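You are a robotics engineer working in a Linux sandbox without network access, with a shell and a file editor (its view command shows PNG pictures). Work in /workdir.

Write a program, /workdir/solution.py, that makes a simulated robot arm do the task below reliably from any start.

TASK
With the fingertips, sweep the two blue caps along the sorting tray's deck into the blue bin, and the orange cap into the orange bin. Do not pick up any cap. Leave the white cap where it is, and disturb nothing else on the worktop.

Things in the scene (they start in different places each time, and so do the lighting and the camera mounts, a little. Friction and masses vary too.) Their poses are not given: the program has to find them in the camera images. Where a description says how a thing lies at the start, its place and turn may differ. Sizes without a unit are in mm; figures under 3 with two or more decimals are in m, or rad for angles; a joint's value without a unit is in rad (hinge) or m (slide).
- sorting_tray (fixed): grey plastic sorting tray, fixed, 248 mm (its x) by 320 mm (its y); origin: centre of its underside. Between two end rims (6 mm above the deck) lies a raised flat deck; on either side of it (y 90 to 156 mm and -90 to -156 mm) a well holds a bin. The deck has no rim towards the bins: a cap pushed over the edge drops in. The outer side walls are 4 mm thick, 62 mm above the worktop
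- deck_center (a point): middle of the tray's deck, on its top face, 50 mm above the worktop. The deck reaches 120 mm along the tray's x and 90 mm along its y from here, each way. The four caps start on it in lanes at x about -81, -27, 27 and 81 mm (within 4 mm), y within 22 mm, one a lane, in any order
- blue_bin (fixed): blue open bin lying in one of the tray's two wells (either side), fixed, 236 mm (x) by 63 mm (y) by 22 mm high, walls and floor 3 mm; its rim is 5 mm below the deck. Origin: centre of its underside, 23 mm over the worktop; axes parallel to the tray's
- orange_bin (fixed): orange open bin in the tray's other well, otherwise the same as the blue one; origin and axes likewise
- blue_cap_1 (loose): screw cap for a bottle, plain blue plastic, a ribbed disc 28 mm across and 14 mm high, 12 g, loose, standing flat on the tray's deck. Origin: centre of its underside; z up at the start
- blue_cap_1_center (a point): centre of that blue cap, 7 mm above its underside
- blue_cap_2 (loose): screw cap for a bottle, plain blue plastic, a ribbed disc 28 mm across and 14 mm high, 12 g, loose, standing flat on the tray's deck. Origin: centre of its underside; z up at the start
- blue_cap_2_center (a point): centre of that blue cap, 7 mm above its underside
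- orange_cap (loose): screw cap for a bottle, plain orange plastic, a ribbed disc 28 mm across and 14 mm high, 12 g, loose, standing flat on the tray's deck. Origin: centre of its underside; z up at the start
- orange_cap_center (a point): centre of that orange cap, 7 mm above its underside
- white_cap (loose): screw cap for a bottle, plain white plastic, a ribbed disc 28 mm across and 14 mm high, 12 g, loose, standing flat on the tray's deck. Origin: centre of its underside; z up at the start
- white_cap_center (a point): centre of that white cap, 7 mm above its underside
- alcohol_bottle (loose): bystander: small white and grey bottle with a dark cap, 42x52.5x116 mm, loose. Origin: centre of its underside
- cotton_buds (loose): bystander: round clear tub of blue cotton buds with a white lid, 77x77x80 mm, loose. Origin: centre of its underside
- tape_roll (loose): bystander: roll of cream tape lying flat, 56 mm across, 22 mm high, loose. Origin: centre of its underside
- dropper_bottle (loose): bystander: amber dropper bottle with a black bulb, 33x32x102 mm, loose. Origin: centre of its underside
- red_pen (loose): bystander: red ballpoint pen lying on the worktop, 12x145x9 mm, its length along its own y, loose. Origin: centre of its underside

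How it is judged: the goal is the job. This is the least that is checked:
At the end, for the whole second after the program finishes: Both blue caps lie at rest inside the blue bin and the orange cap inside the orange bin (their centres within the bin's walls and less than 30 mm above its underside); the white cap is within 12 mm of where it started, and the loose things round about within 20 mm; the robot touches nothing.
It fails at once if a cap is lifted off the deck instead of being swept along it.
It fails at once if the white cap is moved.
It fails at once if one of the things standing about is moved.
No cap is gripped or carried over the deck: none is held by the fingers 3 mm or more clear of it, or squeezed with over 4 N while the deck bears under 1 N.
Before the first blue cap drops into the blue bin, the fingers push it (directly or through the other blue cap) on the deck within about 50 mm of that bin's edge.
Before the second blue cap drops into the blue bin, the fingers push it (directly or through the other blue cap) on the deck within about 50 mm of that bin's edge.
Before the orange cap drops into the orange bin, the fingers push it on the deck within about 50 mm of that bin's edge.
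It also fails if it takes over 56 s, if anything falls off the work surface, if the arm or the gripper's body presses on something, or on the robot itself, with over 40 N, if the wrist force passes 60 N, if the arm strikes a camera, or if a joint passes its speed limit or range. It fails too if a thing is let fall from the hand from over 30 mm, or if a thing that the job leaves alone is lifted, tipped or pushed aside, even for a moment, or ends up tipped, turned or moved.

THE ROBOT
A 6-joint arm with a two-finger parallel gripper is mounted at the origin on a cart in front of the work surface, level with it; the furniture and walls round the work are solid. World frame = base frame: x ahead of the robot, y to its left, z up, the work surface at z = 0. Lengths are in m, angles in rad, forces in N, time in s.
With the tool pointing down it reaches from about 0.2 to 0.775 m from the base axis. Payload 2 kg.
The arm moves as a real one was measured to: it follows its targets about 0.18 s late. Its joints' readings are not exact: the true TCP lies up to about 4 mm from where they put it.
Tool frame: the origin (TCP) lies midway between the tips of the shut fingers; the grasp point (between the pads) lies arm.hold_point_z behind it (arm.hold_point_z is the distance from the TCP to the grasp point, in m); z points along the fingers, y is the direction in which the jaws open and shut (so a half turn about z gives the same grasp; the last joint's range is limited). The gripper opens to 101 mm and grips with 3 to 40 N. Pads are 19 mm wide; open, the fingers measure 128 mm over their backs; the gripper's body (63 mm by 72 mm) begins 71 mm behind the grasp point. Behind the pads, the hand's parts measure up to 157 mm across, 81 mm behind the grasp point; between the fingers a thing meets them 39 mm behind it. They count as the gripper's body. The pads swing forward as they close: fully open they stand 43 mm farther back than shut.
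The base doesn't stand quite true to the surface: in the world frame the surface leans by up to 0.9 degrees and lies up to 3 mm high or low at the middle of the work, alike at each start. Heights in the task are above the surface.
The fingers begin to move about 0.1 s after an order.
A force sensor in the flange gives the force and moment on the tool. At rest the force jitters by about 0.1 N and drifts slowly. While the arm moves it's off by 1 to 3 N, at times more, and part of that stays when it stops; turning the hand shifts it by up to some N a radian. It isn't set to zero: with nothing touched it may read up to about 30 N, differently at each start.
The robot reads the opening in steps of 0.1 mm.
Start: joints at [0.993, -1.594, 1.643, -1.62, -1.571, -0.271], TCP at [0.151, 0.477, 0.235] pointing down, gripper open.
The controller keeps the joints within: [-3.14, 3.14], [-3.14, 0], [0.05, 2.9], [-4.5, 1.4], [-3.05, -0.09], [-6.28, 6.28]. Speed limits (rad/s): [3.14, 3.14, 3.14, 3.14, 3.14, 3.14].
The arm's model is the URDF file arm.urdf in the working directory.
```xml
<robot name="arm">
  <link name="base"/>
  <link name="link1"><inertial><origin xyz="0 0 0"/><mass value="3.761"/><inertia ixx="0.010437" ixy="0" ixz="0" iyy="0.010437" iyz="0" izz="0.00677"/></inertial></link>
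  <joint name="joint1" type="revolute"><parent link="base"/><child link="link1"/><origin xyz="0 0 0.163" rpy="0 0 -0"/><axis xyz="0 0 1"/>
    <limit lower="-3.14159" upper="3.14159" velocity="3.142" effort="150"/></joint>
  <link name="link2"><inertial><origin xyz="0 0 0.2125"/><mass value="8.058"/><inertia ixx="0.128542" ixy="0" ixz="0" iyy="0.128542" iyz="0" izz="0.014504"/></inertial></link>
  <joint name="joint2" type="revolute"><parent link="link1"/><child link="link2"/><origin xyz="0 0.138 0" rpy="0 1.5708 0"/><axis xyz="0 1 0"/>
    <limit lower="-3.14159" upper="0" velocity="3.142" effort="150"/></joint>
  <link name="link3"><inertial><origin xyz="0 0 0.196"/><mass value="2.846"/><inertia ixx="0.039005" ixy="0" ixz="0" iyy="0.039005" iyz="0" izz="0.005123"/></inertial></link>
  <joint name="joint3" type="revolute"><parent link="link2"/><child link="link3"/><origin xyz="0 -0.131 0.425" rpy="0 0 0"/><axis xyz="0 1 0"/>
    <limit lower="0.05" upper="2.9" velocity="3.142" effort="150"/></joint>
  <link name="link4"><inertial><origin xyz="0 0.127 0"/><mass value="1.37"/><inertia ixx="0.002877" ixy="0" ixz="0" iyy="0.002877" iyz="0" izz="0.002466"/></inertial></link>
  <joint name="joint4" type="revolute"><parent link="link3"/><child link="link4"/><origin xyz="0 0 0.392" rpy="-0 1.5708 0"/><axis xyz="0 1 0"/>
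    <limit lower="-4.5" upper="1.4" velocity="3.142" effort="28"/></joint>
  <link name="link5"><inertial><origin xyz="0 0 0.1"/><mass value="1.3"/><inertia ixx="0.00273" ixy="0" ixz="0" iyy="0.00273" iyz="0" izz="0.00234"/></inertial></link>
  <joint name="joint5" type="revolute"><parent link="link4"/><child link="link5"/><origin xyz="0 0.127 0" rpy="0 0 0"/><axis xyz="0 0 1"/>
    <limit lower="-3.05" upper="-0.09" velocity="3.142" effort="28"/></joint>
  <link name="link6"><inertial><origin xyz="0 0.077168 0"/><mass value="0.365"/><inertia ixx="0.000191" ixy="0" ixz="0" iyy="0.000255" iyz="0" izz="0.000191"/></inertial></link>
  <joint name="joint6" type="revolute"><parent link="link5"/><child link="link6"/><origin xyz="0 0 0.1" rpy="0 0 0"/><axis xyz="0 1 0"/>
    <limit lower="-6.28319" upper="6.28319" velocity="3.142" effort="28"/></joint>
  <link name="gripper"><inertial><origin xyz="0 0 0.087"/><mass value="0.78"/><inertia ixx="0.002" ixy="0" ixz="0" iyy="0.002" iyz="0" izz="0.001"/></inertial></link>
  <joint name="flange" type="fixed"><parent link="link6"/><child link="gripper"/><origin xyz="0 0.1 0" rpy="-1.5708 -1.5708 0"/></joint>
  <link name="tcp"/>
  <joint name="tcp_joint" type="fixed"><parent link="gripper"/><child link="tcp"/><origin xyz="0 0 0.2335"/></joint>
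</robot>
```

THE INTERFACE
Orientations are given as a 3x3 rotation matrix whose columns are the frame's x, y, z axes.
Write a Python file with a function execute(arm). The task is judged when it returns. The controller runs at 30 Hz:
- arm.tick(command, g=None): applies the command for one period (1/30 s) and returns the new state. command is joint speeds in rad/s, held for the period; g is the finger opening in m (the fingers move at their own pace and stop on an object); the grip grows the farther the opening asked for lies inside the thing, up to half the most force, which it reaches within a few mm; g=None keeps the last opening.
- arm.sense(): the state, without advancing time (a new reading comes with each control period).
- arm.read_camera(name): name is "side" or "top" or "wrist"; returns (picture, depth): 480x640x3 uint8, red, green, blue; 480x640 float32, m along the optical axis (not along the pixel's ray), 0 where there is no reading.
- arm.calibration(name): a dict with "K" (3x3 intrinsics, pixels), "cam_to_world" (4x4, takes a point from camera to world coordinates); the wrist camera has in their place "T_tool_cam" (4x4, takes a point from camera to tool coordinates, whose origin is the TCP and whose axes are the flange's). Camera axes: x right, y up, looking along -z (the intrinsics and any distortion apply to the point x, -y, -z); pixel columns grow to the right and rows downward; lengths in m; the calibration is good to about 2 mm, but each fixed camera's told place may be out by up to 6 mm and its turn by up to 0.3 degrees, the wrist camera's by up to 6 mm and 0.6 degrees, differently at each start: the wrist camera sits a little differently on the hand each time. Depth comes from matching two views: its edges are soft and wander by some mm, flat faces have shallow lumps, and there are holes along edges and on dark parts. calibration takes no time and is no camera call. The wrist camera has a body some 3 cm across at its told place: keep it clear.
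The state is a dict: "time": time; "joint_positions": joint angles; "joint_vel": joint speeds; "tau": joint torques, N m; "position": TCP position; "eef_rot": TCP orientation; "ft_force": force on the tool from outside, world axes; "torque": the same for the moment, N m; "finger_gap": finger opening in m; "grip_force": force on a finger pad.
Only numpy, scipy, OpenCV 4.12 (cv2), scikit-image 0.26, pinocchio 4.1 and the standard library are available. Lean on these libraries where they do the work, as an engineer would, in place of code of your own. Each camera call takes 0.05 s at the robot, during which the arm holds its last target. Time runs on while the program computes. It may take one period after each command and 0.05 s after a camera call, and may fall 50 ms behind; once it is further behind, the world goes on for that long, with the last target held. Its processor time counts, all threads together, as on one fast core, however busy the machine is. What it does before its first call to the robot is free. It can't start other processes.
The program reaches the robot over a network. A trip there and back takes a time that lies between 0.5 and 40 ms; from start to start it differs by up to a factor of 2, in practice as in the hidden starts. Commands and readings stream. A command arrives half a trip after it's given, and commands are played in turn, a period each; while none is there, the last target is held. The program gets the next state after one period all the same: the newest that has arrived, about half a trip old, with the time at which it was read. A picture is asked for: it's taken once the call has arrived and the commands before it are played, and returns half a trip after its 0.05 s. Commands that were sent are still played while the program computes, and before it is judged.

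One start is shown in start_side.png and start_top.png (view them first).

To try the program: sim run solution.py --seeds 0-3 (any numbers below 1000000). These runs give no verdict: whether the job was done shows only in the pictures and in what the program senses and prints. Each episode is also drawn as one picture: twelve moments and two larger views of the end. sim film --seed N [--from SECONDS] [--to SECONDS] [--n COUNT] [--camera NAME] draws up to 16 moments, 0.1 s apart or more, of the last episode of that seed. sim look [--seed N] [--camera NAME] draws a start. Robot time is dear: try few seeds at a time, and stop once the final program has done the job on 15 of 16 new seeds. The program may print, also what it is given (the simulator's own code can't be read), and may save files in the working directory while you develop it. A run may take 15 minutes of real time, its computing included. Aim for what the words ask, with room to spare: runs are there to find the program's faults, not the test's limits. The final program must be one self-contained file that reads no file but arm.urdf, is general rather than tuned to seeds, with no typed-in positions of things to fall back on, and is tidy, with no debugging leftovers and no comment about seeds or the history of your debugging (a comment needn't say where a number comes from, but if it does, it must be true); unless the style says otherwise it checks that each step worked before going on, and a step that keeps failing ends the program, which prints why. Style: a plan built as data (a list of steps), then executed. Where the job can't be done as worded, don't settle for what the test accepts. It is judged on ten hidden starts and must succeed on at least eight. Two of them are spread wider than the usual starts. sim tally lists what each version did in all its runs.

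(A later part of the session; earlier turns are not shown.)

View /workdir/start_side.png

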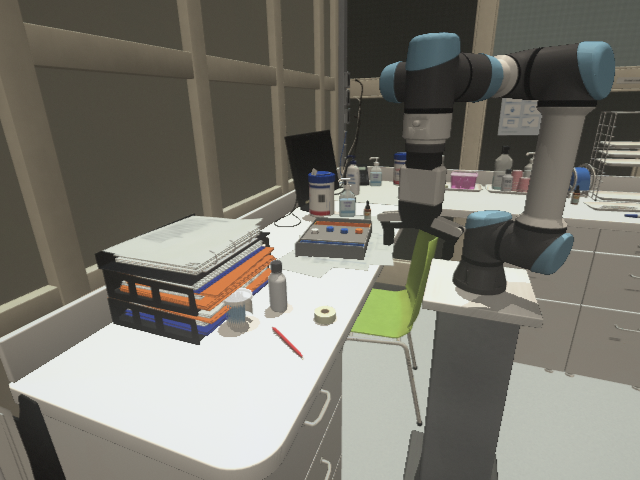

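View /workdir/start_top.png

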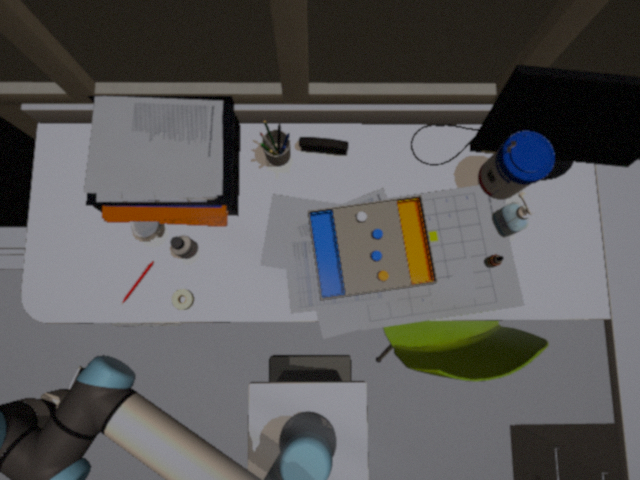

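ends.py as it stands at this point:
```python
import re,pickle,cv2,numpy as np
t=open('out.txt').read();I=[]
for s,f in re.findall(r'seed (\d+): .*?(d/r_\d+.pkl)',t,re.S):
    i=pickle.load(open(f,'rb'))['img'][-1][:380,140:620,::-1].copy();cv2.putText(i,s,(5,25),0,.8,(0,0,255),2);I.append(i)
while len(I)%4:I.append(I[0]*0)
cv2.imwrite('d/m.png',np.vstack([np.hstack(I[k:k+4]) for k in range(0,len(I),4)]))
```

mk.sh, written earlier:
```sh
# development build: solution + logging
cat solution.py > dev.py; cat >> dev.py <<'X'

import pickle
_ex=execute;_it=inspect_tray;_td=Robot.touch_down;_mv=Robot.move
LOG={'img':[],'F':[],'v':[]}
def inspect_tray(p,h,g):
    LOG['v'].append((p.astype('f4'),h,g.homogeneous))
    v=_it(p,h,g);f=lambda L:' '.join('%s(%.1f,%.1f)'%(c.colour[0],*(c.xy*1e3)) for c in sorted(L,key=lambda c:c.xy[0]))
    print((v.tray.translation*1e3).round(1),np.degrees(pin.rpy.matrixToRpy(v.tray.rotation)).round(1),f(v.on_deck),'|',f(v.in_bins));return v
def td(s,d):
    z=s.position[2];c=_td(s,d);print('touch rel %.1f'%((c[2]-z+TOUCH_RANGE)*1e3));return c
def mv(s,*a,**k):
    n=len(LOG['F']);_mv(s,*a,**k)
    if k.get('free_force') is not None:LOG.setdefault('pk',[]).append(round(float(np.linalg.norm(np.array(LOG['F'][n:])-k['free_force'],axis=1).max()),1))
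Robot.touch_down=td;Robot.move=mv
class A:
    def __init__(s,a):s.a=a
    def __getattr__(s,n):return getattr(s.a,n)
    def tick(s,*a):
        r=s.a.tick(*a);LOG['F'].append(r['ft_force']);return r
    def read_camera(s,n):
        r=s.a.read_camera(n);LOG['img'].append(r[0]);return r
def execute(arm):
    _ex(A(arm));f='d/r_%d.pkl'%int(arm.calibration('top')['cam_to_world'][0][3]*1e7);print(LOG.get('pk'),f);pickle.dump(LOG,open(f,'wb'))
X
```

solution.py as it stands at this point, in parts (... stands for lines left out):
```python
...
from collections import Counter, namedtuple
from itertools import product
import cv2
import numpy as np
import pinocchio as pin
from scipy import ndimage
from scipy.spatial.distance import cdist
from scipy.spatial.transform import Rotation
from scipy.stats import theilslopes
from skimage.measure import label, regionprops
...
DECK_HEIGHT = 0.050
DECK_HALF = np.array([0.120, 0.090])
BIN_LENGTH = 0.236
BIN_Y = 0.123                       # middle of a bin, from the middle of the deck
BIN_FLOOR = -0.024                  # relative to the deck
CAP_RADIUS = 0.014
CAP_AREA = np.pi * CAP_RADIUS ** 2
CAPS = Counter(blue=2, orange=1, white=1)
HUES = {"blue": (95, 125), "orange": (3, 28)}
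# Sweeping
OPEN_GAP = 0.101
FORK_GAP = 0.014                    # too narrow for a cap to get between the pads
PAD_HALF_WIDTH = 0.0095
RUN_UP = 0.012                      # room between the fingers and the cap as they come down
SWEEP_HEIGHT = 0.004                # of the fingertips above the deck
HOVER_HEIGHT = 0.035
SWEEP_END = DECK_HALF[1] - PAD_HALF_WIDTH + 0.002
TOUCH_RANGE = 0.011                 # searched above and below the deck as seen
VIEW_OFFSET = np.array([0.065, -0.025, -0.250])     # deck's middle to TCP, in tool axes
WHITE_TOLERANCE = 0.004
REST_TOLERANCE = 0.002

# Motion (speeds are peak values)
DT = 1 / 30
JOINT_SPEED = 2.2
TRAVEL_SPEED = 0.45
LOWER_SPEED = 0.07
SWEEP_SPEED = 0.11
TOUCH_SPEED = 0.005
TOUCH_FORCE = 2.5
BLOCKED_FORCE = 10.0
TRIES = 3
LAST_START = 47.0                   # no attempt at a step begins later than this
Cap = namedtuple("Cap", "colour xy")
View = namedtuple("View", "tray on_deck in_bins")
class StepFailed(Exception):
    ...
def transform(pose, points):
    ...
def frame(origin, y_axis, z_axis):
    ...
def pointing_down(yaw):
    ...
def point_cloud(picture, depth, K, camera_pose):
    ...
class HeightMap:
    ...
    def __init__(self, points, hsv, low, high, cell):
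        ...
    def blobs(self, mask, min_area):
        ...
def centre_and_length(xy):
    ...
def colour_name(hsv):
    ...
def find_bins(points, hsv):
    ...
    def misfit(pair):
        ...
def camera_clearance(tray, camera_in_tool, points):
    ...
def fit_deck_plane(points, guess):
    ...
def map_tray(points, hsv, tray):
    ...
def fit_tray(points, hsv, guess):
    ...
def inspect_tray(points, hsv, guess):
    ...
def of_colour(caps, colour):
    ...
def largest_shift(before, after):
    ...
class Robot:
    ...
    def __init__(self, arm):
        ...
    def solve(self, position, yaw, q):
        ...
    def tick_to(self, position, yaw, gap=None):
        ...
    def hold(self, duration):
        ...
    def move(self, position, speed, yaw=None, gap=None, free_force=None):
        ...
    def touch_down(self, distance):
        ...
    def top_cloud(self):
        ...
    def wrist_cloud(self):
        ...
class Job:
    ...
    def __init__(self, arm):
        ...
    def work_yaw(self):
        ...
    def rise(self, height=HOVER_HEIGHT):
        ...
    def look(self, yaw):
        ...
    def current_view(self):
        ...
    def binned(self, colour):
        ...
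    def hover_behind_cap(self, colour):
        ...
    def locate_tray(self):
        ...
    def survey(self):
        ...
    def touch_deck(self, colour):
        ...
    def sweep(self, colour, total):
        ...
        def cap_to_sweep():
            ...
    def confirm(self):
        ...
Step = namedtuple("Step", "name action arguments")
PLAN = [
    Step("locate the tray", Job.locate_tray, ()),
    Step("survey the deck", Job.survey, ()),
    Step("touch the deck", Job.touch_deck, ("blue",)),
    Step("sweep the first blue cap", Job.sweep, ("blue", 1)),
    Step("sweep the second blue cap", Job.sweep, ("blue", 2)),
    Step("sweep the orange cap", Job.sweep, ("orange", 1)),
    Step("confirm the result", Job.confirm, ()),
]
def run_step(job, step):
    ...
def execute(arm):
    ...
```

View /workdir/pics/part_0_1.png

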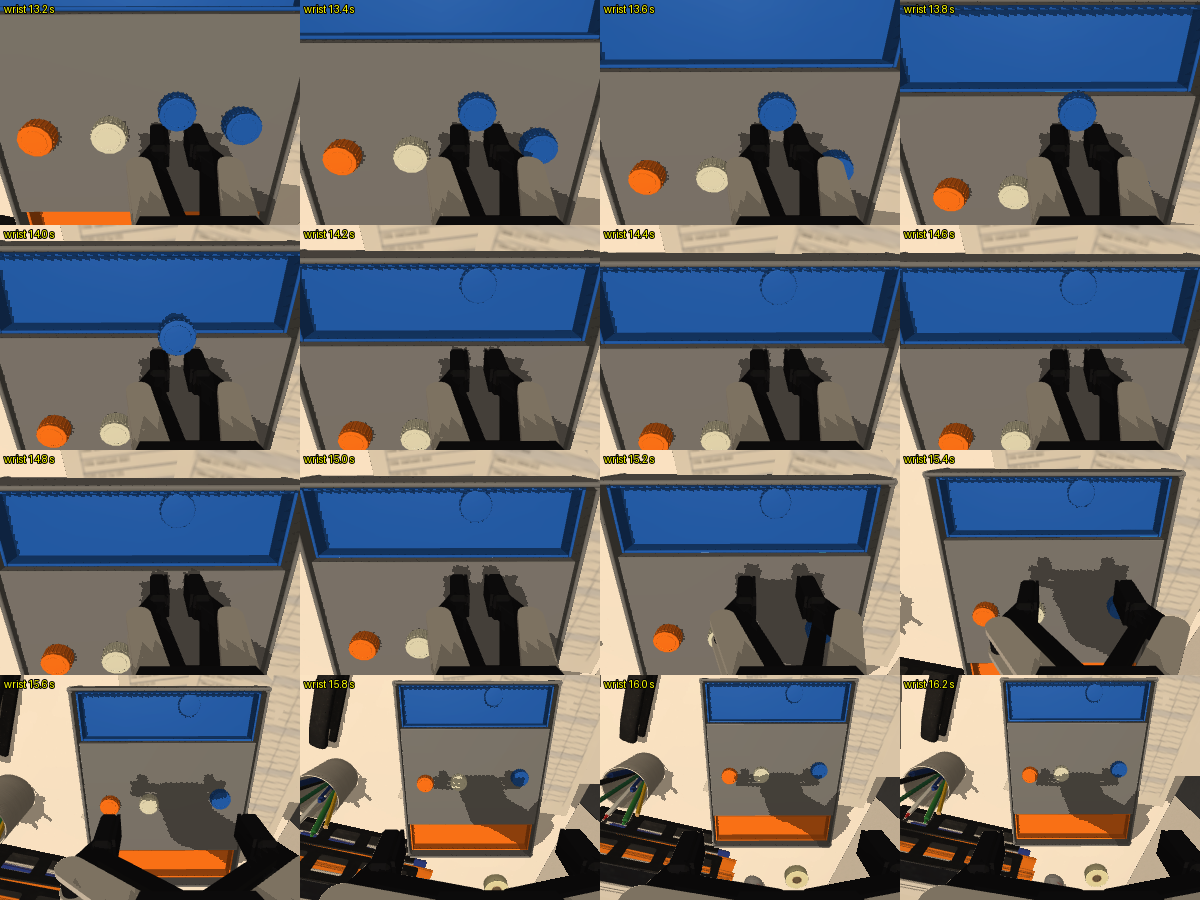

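```bash
cd /workdir; sed -i 's/PAD_HALF_WIDTH + 0.002/PAD_HALF_WIDTH + 0.005/; s/^REST_TOLERANCE = 0.002/REST_TOLERANCE = 0.003/' solution.py
cat > ends.py <<'E'
import re,cv2,numpy as np
I=[]
for s,f in re.findall(r'seed (\d+) drawn, picture: (\S+)',open('out.txt').read()):
    i=cv2.resize(cv2.imread(f)[675:],None,fx=.8,fy=.8,interpolation=cv2.INTER_AREA);cv2.putText(i,s,(5,45),0,.8,(0,0,255),2);I.append(i)
cv2.imwrite('d/m.png',np.vstack([np.hstack(I[k:k+2]) for k in range(0,len(I),2)]))
E
sim run solution.py --seeds 100-107 | tee out.txt; python3 ends.py
```

View /workdir/d/m.png

```text
seed 100: ran (32.98 s, 0.22 s of it while the program computed)
  peaks (forces smoothed over 0.04 s; joint_speed as a share of its limit): {'wrist_N': 5.34, 'joint_speed': 0.68}
  printed:
    Done: the blue and orange caps lie in their bins and the white cap is in its place.
seed 101: ran (34.95 s, 0.11 s of it while the program computed)
  peaks (forces smoothed over 0.04 s; joint_speed as a share of its limit): {'wrist_N': 11.96, 'joint_speed': 0.67}
  printed:
    Done: the blue and orange caps lie in their bins and the white cap is in its place.
seed 102: ran (31.51 s)
  peaks (forces smoothed over 0.04 s; joint_speed as a share of its limit): {'wrist_N': 8.74, 'joint_speed': 0.68}
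  printed:
    Done: the blue and orange caps lie in their bins and the white cap is in its place.
seed 103: ran (33.36 s, 0.06 s of it while the program computed)
  peaks (forces smoothed over 0.04 s; joint_speed as a share of its limit): {'wrist_N': 6.07, 'joint_speed': 0.68}
  printed:
    Done: the blue and orange caps lie in their bins and the white cap is in its place.
seed 104: ran (32.29 s, 0.05 s of it while the program computed)
  peaks (forces smoothed over 0.04 s; joint_speed as a share of its limit): {'wrist_N': 6.65, 'joint_speed': 0.67}
  printed:
    Done: the blue and orange caps lie in their bins and the white cap is in its place.
seed 105: ran (32.27 s)
  peaks (forces smoothed over 0.04 s; joint_speed as a share of its limit): {'wrist_N': 7.42, 'joint_speed': 0.67}
  printed:
    Done: the blue and orange caps lie in their bins and the white cap is in its place.
seed 106: ran (32.23 s, 0.1 s of it while the program computed)
  peaks (forces smoothed over 0.04 s; joint_speed as a share of its limit): {'wrist_N': 7.62, 'joint_speed': 0.68}
  printed:
    Done: the blue and orange caps lie in their bins and the white cap is in its place.
seed 107: ran (31.85 s, 0.11 s of it while the program computed)
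  peaks (forces smoothed over 0.04 s; joint_speed as a share of its limit): {'wrist_N': 6.33, 'joint_speed': 0.67}
  printed:
    Done: the blue and orange caps lie in their bins and the white cap is in its place.
seed 100 drawn, picture: /workdir/pics/film_22_100.png
seed 101 drawn, picture: /workdir/pics/film_22_101.png
seed 102 drawn, picture: /workdir/pics/film_22_102.png
seed 103 drawn, picture: /workdir/pics/film_22_103.png
seed 104 drawn, picture: /workdir/pics/film_22_104.png
seed 105 drawn, picture: /workdir/pics/film_22_105.png
seed 106 drawn, picture: /workdir/pics/film_22_106.png
seed 107 drawn, picture: /workdir/pics/film_22_107.png
8 run
```

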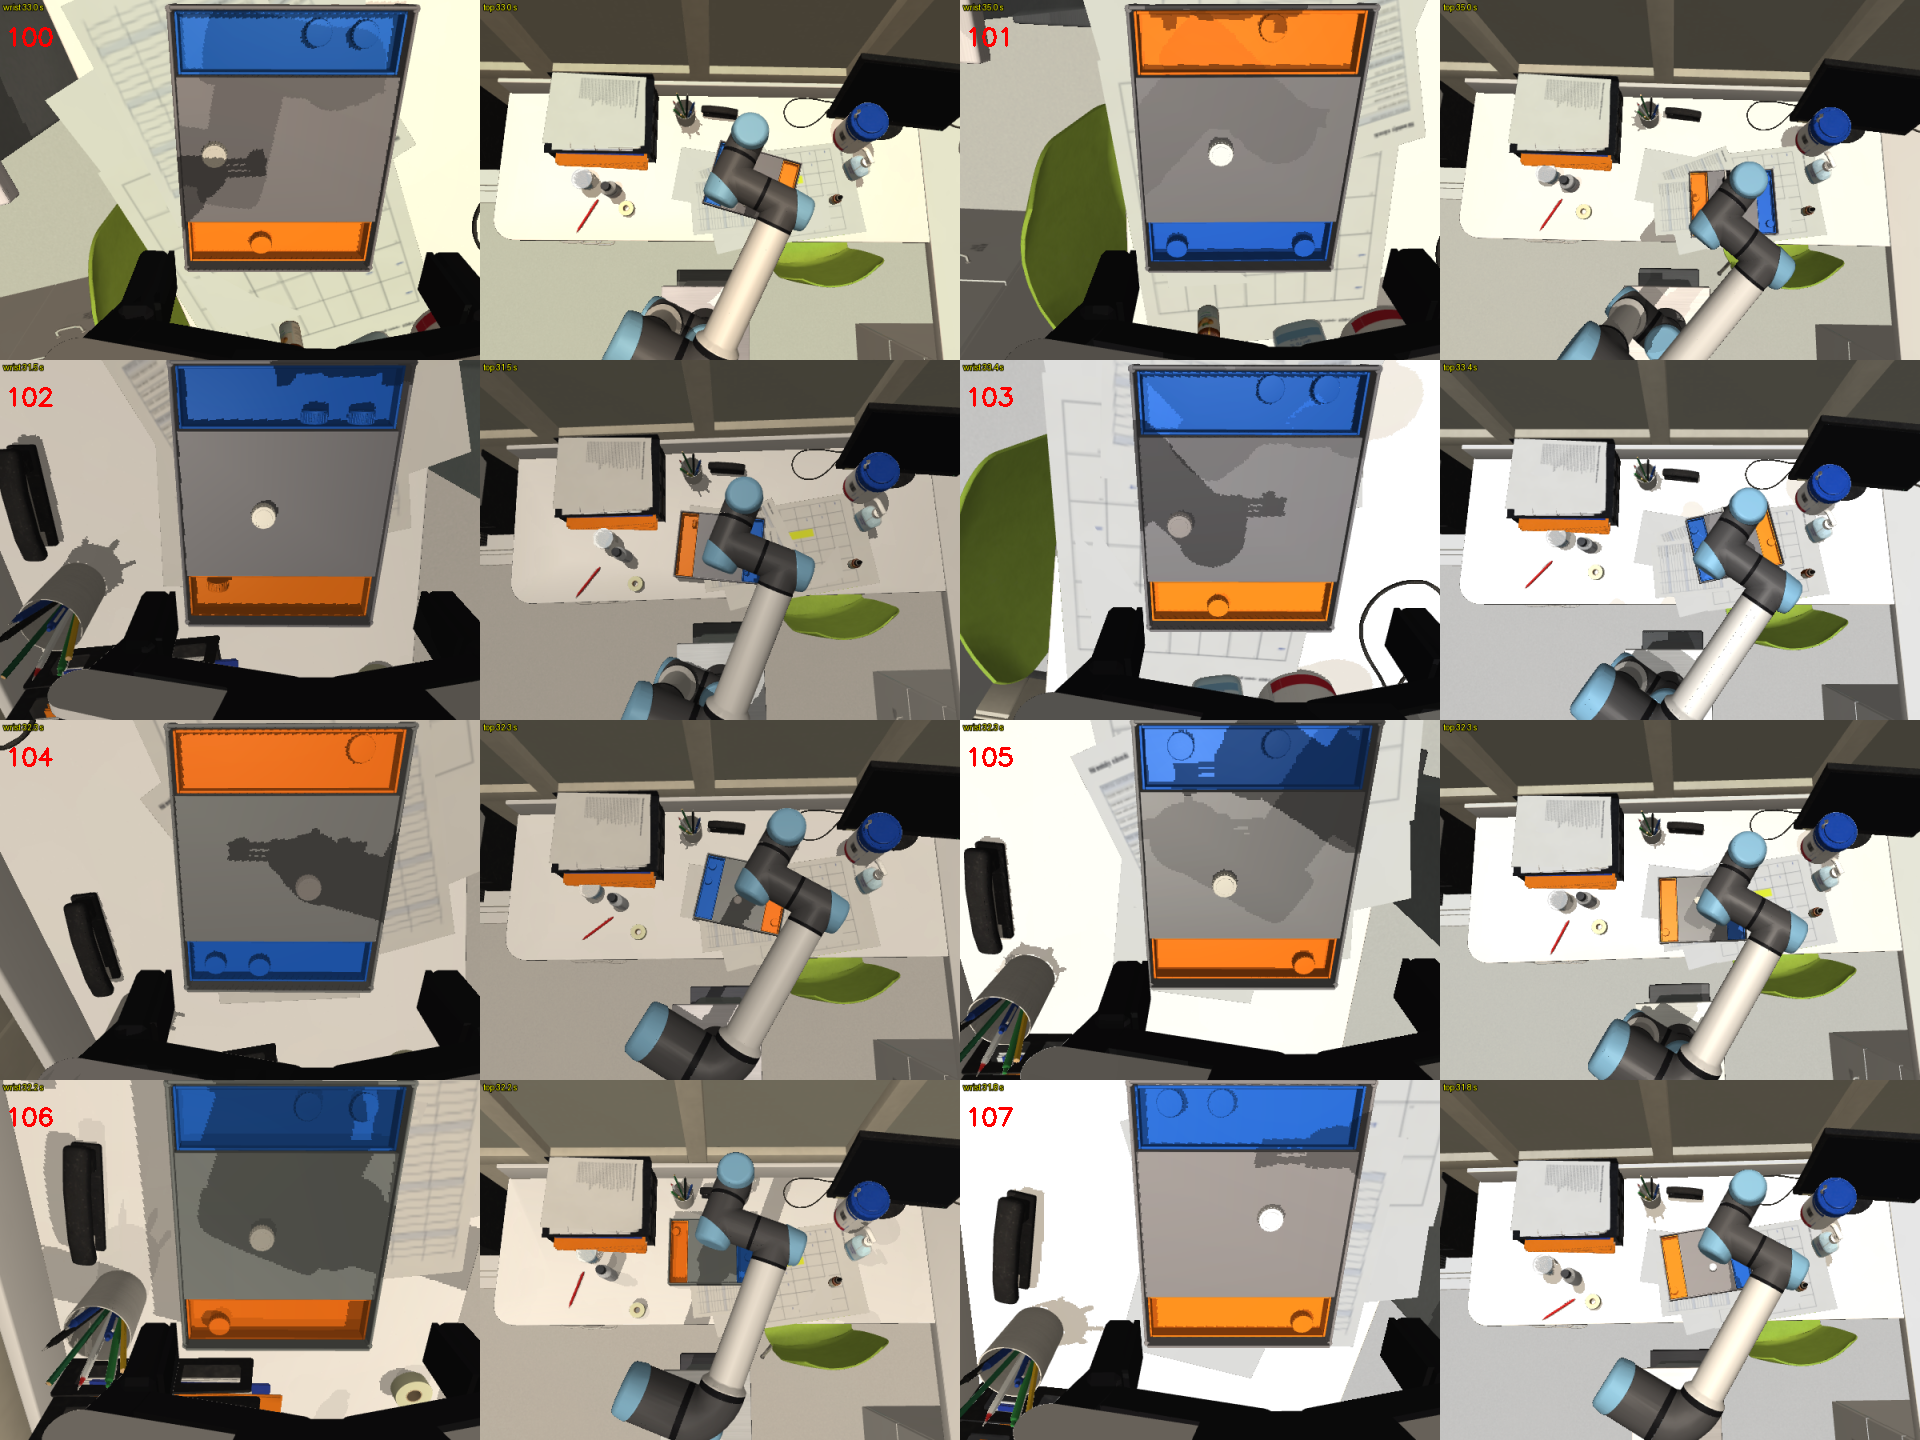

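```bash
cd /workdir; f=$(sim film --seed 102 --from 13.0 --to 14.8 --n 16 --camera wrist | awk '{print $2}'); cp $f d/f.png; sim run solution.py --seeds 108-115 | tee out.txt; python3 ends.py
```

View /workdir/d/f.png

View /workdir/d/m.png

```text
seed 108: ran (31.53 s, 0.1 s of it while the program computed)
  peaks (forces smoothed over 0.04 s; joint_speed as a share of its limit): {'wrist_N': 8.12, 'joint_speed': 0.67}
  printed:
    Done: the blue and orange caps lie in their bins and the white cap is in its place.
seed 109: ran (31.79 s, 0.12 s of it while the program computed)
  peaks (forces smoothed over 0.04 s; joint_speed as a share of its limit): {'wrist_N': 6.59, 'joint_speed': 0.67}
  printed:
    Done: the blue and orange caps lie in their bins and the white cap is in its place.
seed 110: ran (32.32 s, 0.05 s of it while the program computed)
  peaks (forces smoothed over 0.04 s; joint_speed as a share of its limit): {'wrist_N': 5.81, 'joint_speed': 0.68}
  printed:
    Done: the blue and orange caps lie in their bins and the white cap is in its place.
seed 111: ran (32.82 s, 0.05 s of it while the program computed)
  peaks (forces smoothed over 0.04 s; joint_speed as a share of its limit): {'wrist_N': 5.47, 'joint_speed': 0.68}
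  printed:
    Done: the blue and orange caps lie in their bins and the white cap is in its place.
seed 112: ran (32.49 s, 0.05 s of it while the program computed)
  peaks (forces smoothed over 0.04 s; joint_speed as a share of its limit): {'wrist_N': 7.42, 'joint_speed': 0.67}
  printed:
    Done: the blue and orange caps lie in their bins and the white cap is in its place.
seed 113: ran (32.25 s, 0.05 s of it while the program computed)
  peaks (forces smoothed over 0.04 s; joint_speed as a share of its limit): {'wrist_N': 10.52, 'joint_speed': 0.68}
  printed:
    Done: the blue and orange caps lie in their bins and the white cap is in its place.
seed 114: ran (32.71 s)
  peaks (forces smoothed over 0.04 s; joint_speed as a share of its limit): {'wrist_N': 6.63, 'joint_speed': 0.68}
  printed:
    Done: the blue and orange caps lie in their bins and the white cap is in its place.
seed 115: ran (29.7 s)
  peaks (forces smoothed over 0.04 s; joint_speed as a share of its limit): {'wrist_N': 5.66, 'joint_speed': 0.68}
  printed:
    Done: the blue and orange caps lie in their bins and the white cap is in its place.
seed 108 drawn, picture: /workdir/pics/film_30_108.png
seed 109 drawn, picture: /workdir/pics/film_30_109.png
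seed 110 drawn, picture: /workdir/pics/film_30_110.png
seed 111 drawn, picture: /workdir/pics/film_30_111.png
seed 112 drawn, picture: /workdir/pics/film_30_112.png
seed 113 drawn, picture: /workdir/pics/film_30_113.png
seed 114 drawn, picture: /workdir/pics/film_30_114.png
seed 115 drawn, picture: /workdir/pics/film_30_115.png
8 run
```

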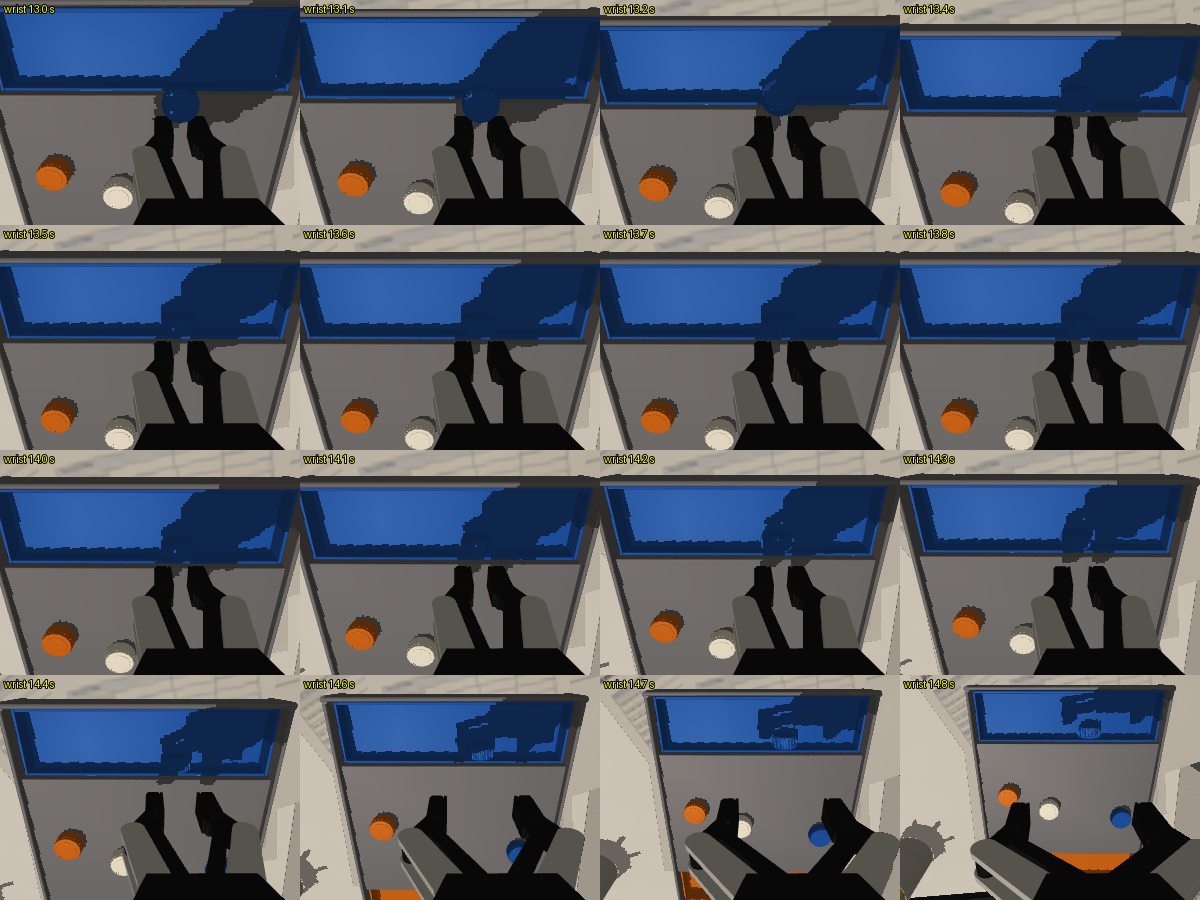

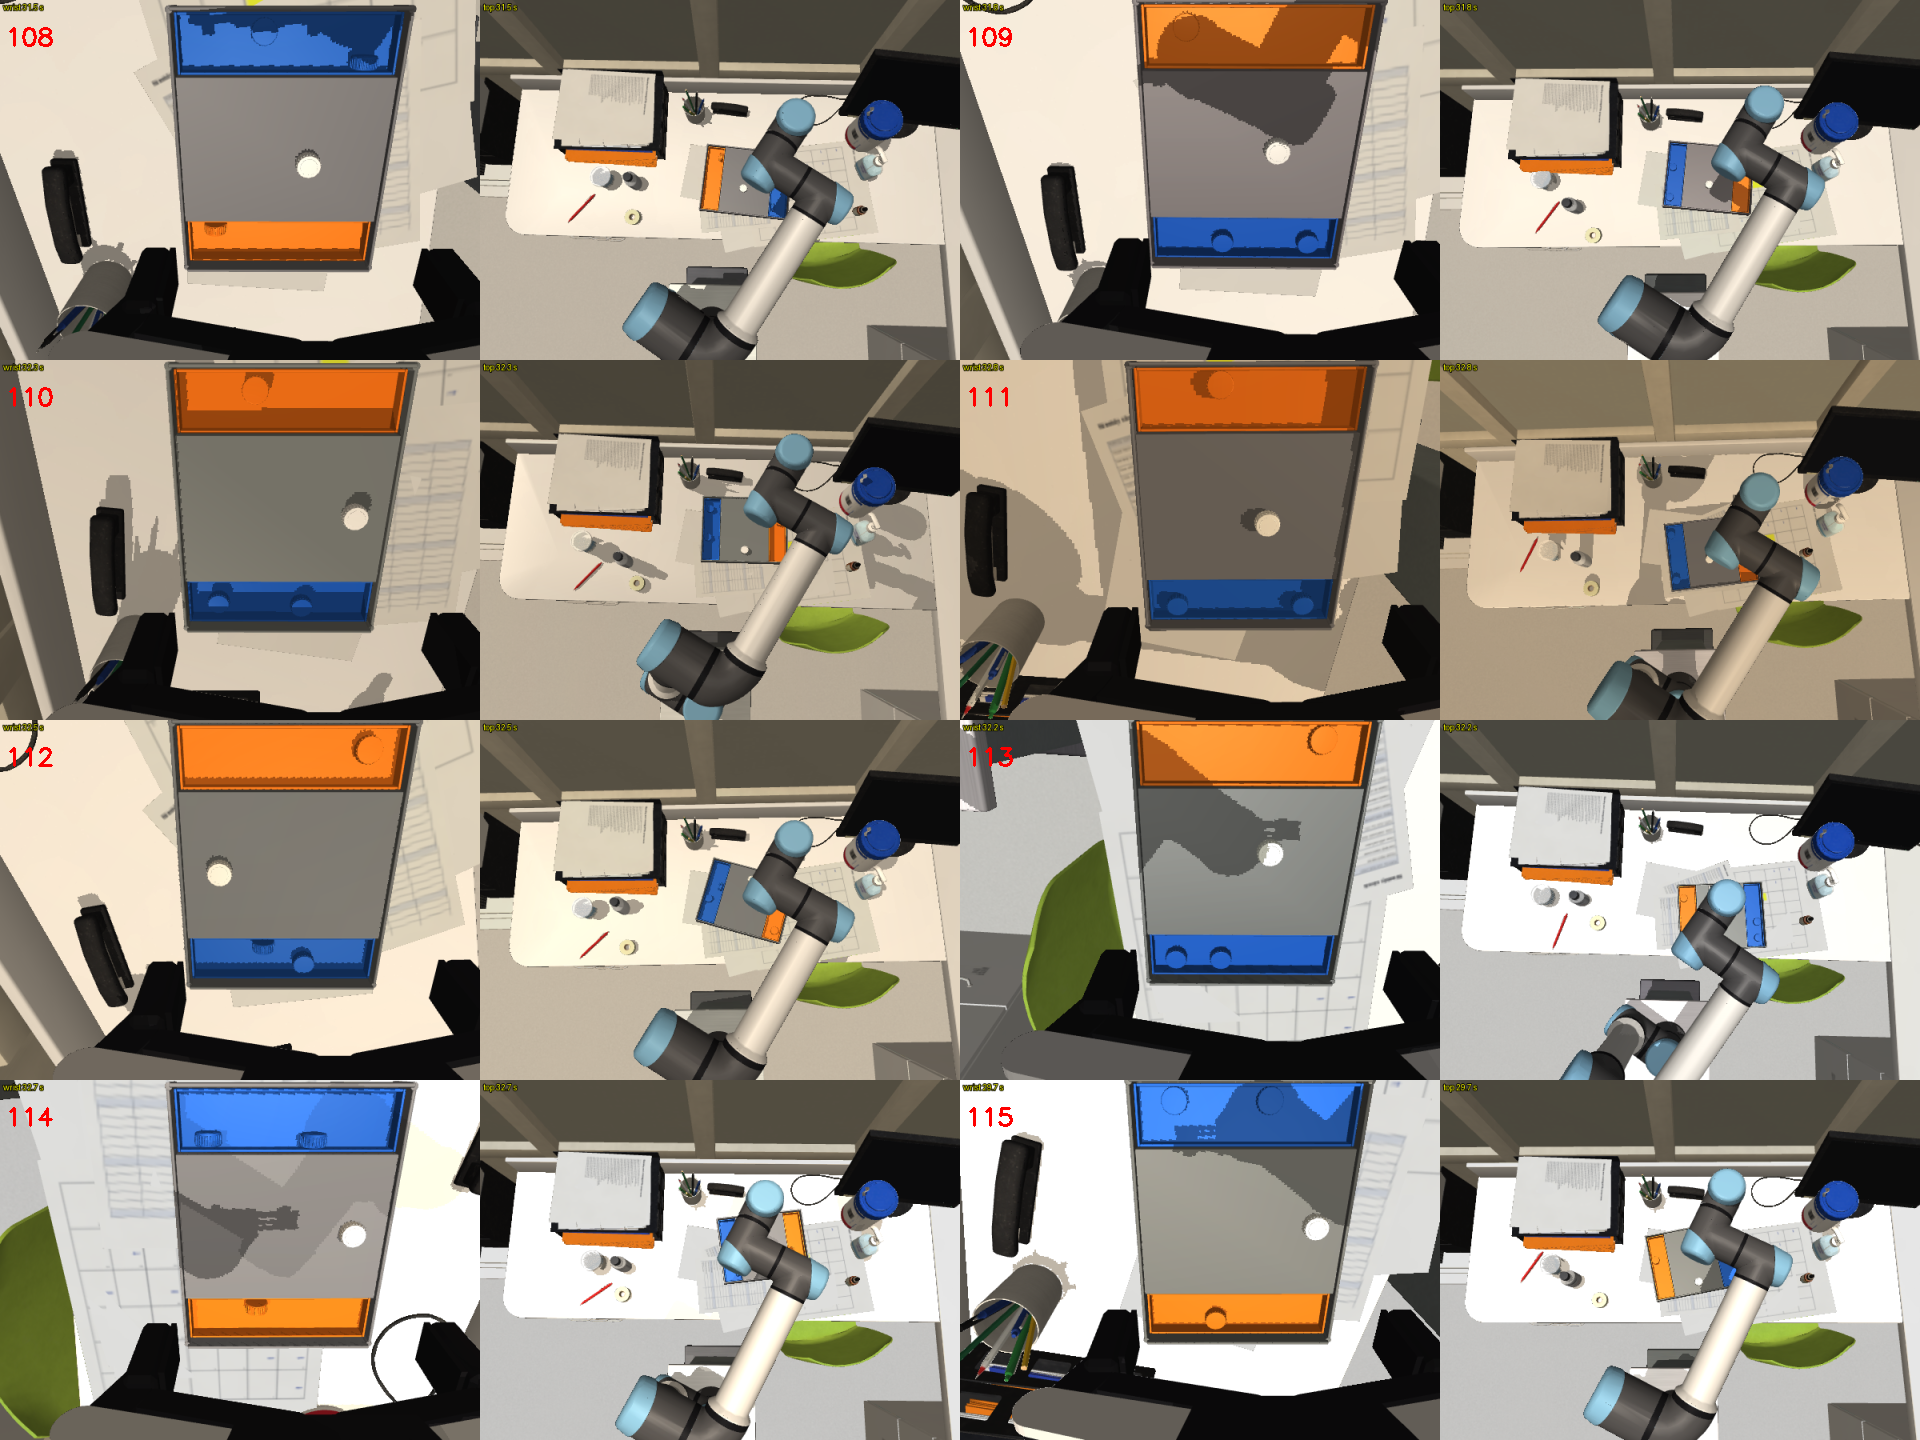

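```bash
cd /workdir; python3 - <<'E'
import cv2,glob,numpy as np
I=[]
for s in range(100,116):
    i=cv2.imread(glob.glob(f'pics/film_*_{s}.png')[0]);a=i[:225,:300];b=i[450:675,900:]
    a=a.copy();a[cv2.absdiff(a,b).max(2)>50]=(255,0,255);I.append(cv2.resize(a[40:200,40:240],None,fx=2.4,fy=2.4))
cv2.imwrite('pics/diff.png',np.vstack([np.hstack(I[k:k+4]) for k in range(0,16,4)]))
E
rm -rf d an.py an2.py base.py dev.py ends.py grab.py mk.sh out.txt __pycache__; sim tally; ls
```

View /workdir/pics/diff.png

```text
version 1, grab.py: 4 runs, on seeds 0-3; peak wrist force 0 N, highest fall 0 mm, largest shift of a thing to be left alone 0 mm
version 2, base.py: 2 runs, on seeds 0-1; peak wrist force 14 N, highest fall 0 mm, largest shift of a thing to be left alone 0 mm
version 3, dev.py: 4 runs, on seeds 0-3; peak wrist force 1 N, highest fall 0 mm, largest shift of a thing to be left alone 0 mm
version 4, dev.py: 4 runs, on seeds 0-3; peak wrist force 10 N, highest fall 2 mm, largest shift of a thing to be left alone 0 mm
version 5, solution.py as it stands: 16 runs, on seeds 100-115; peak wrist force 12 N, highest fall 2 mm, largest shift of a thing to be left alone 0 mm
arm.urdf
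pics
solution.py
start_side.png
start_top.png
```

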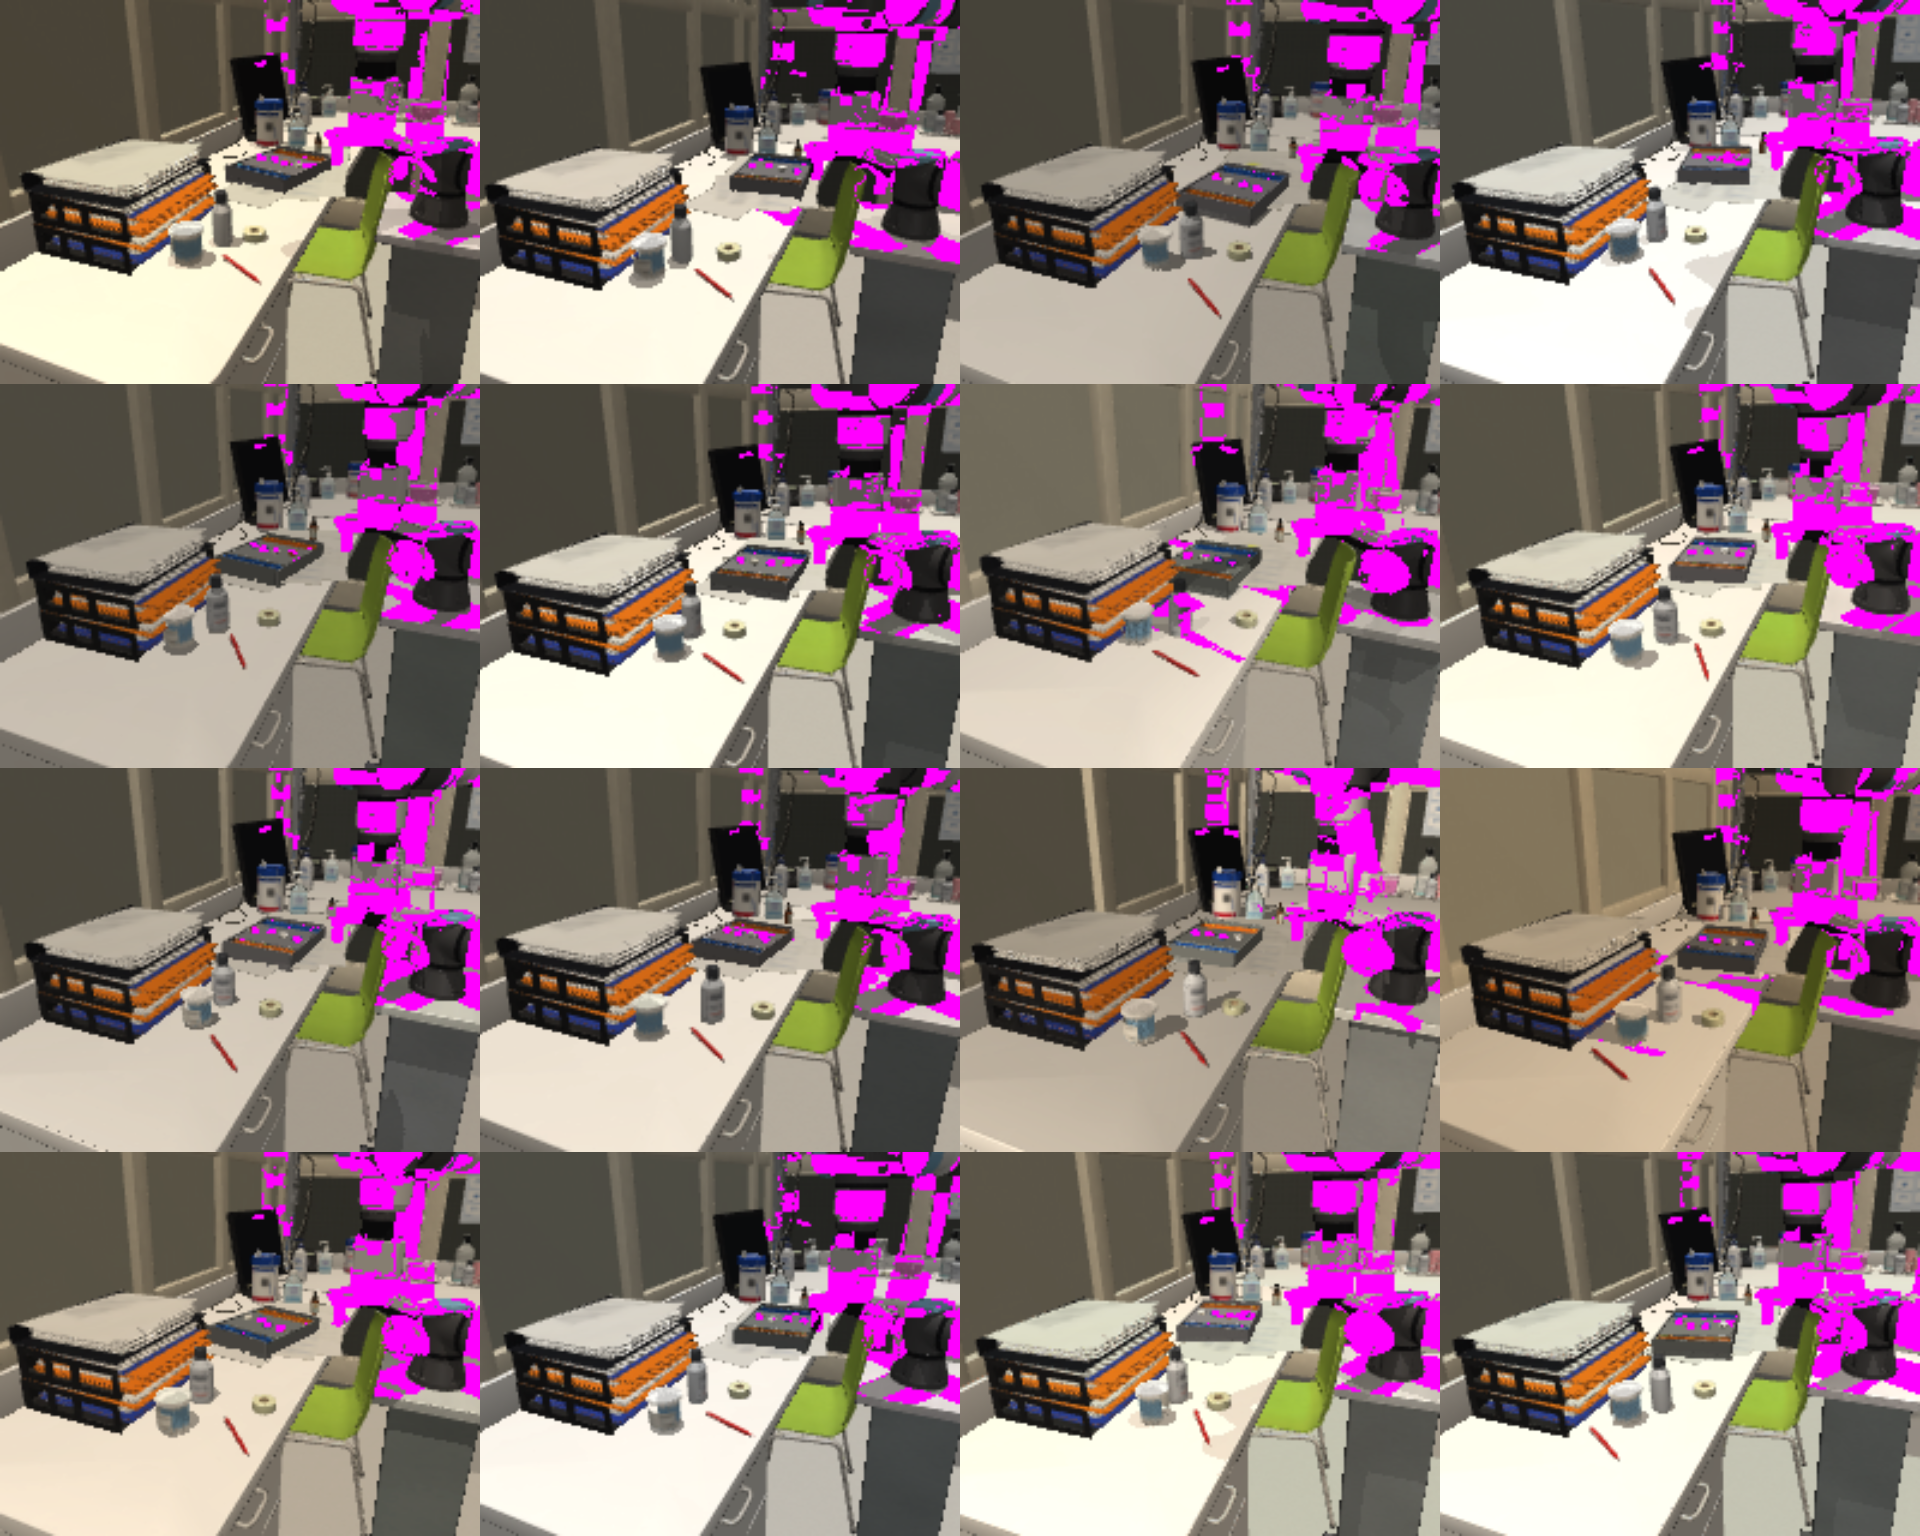

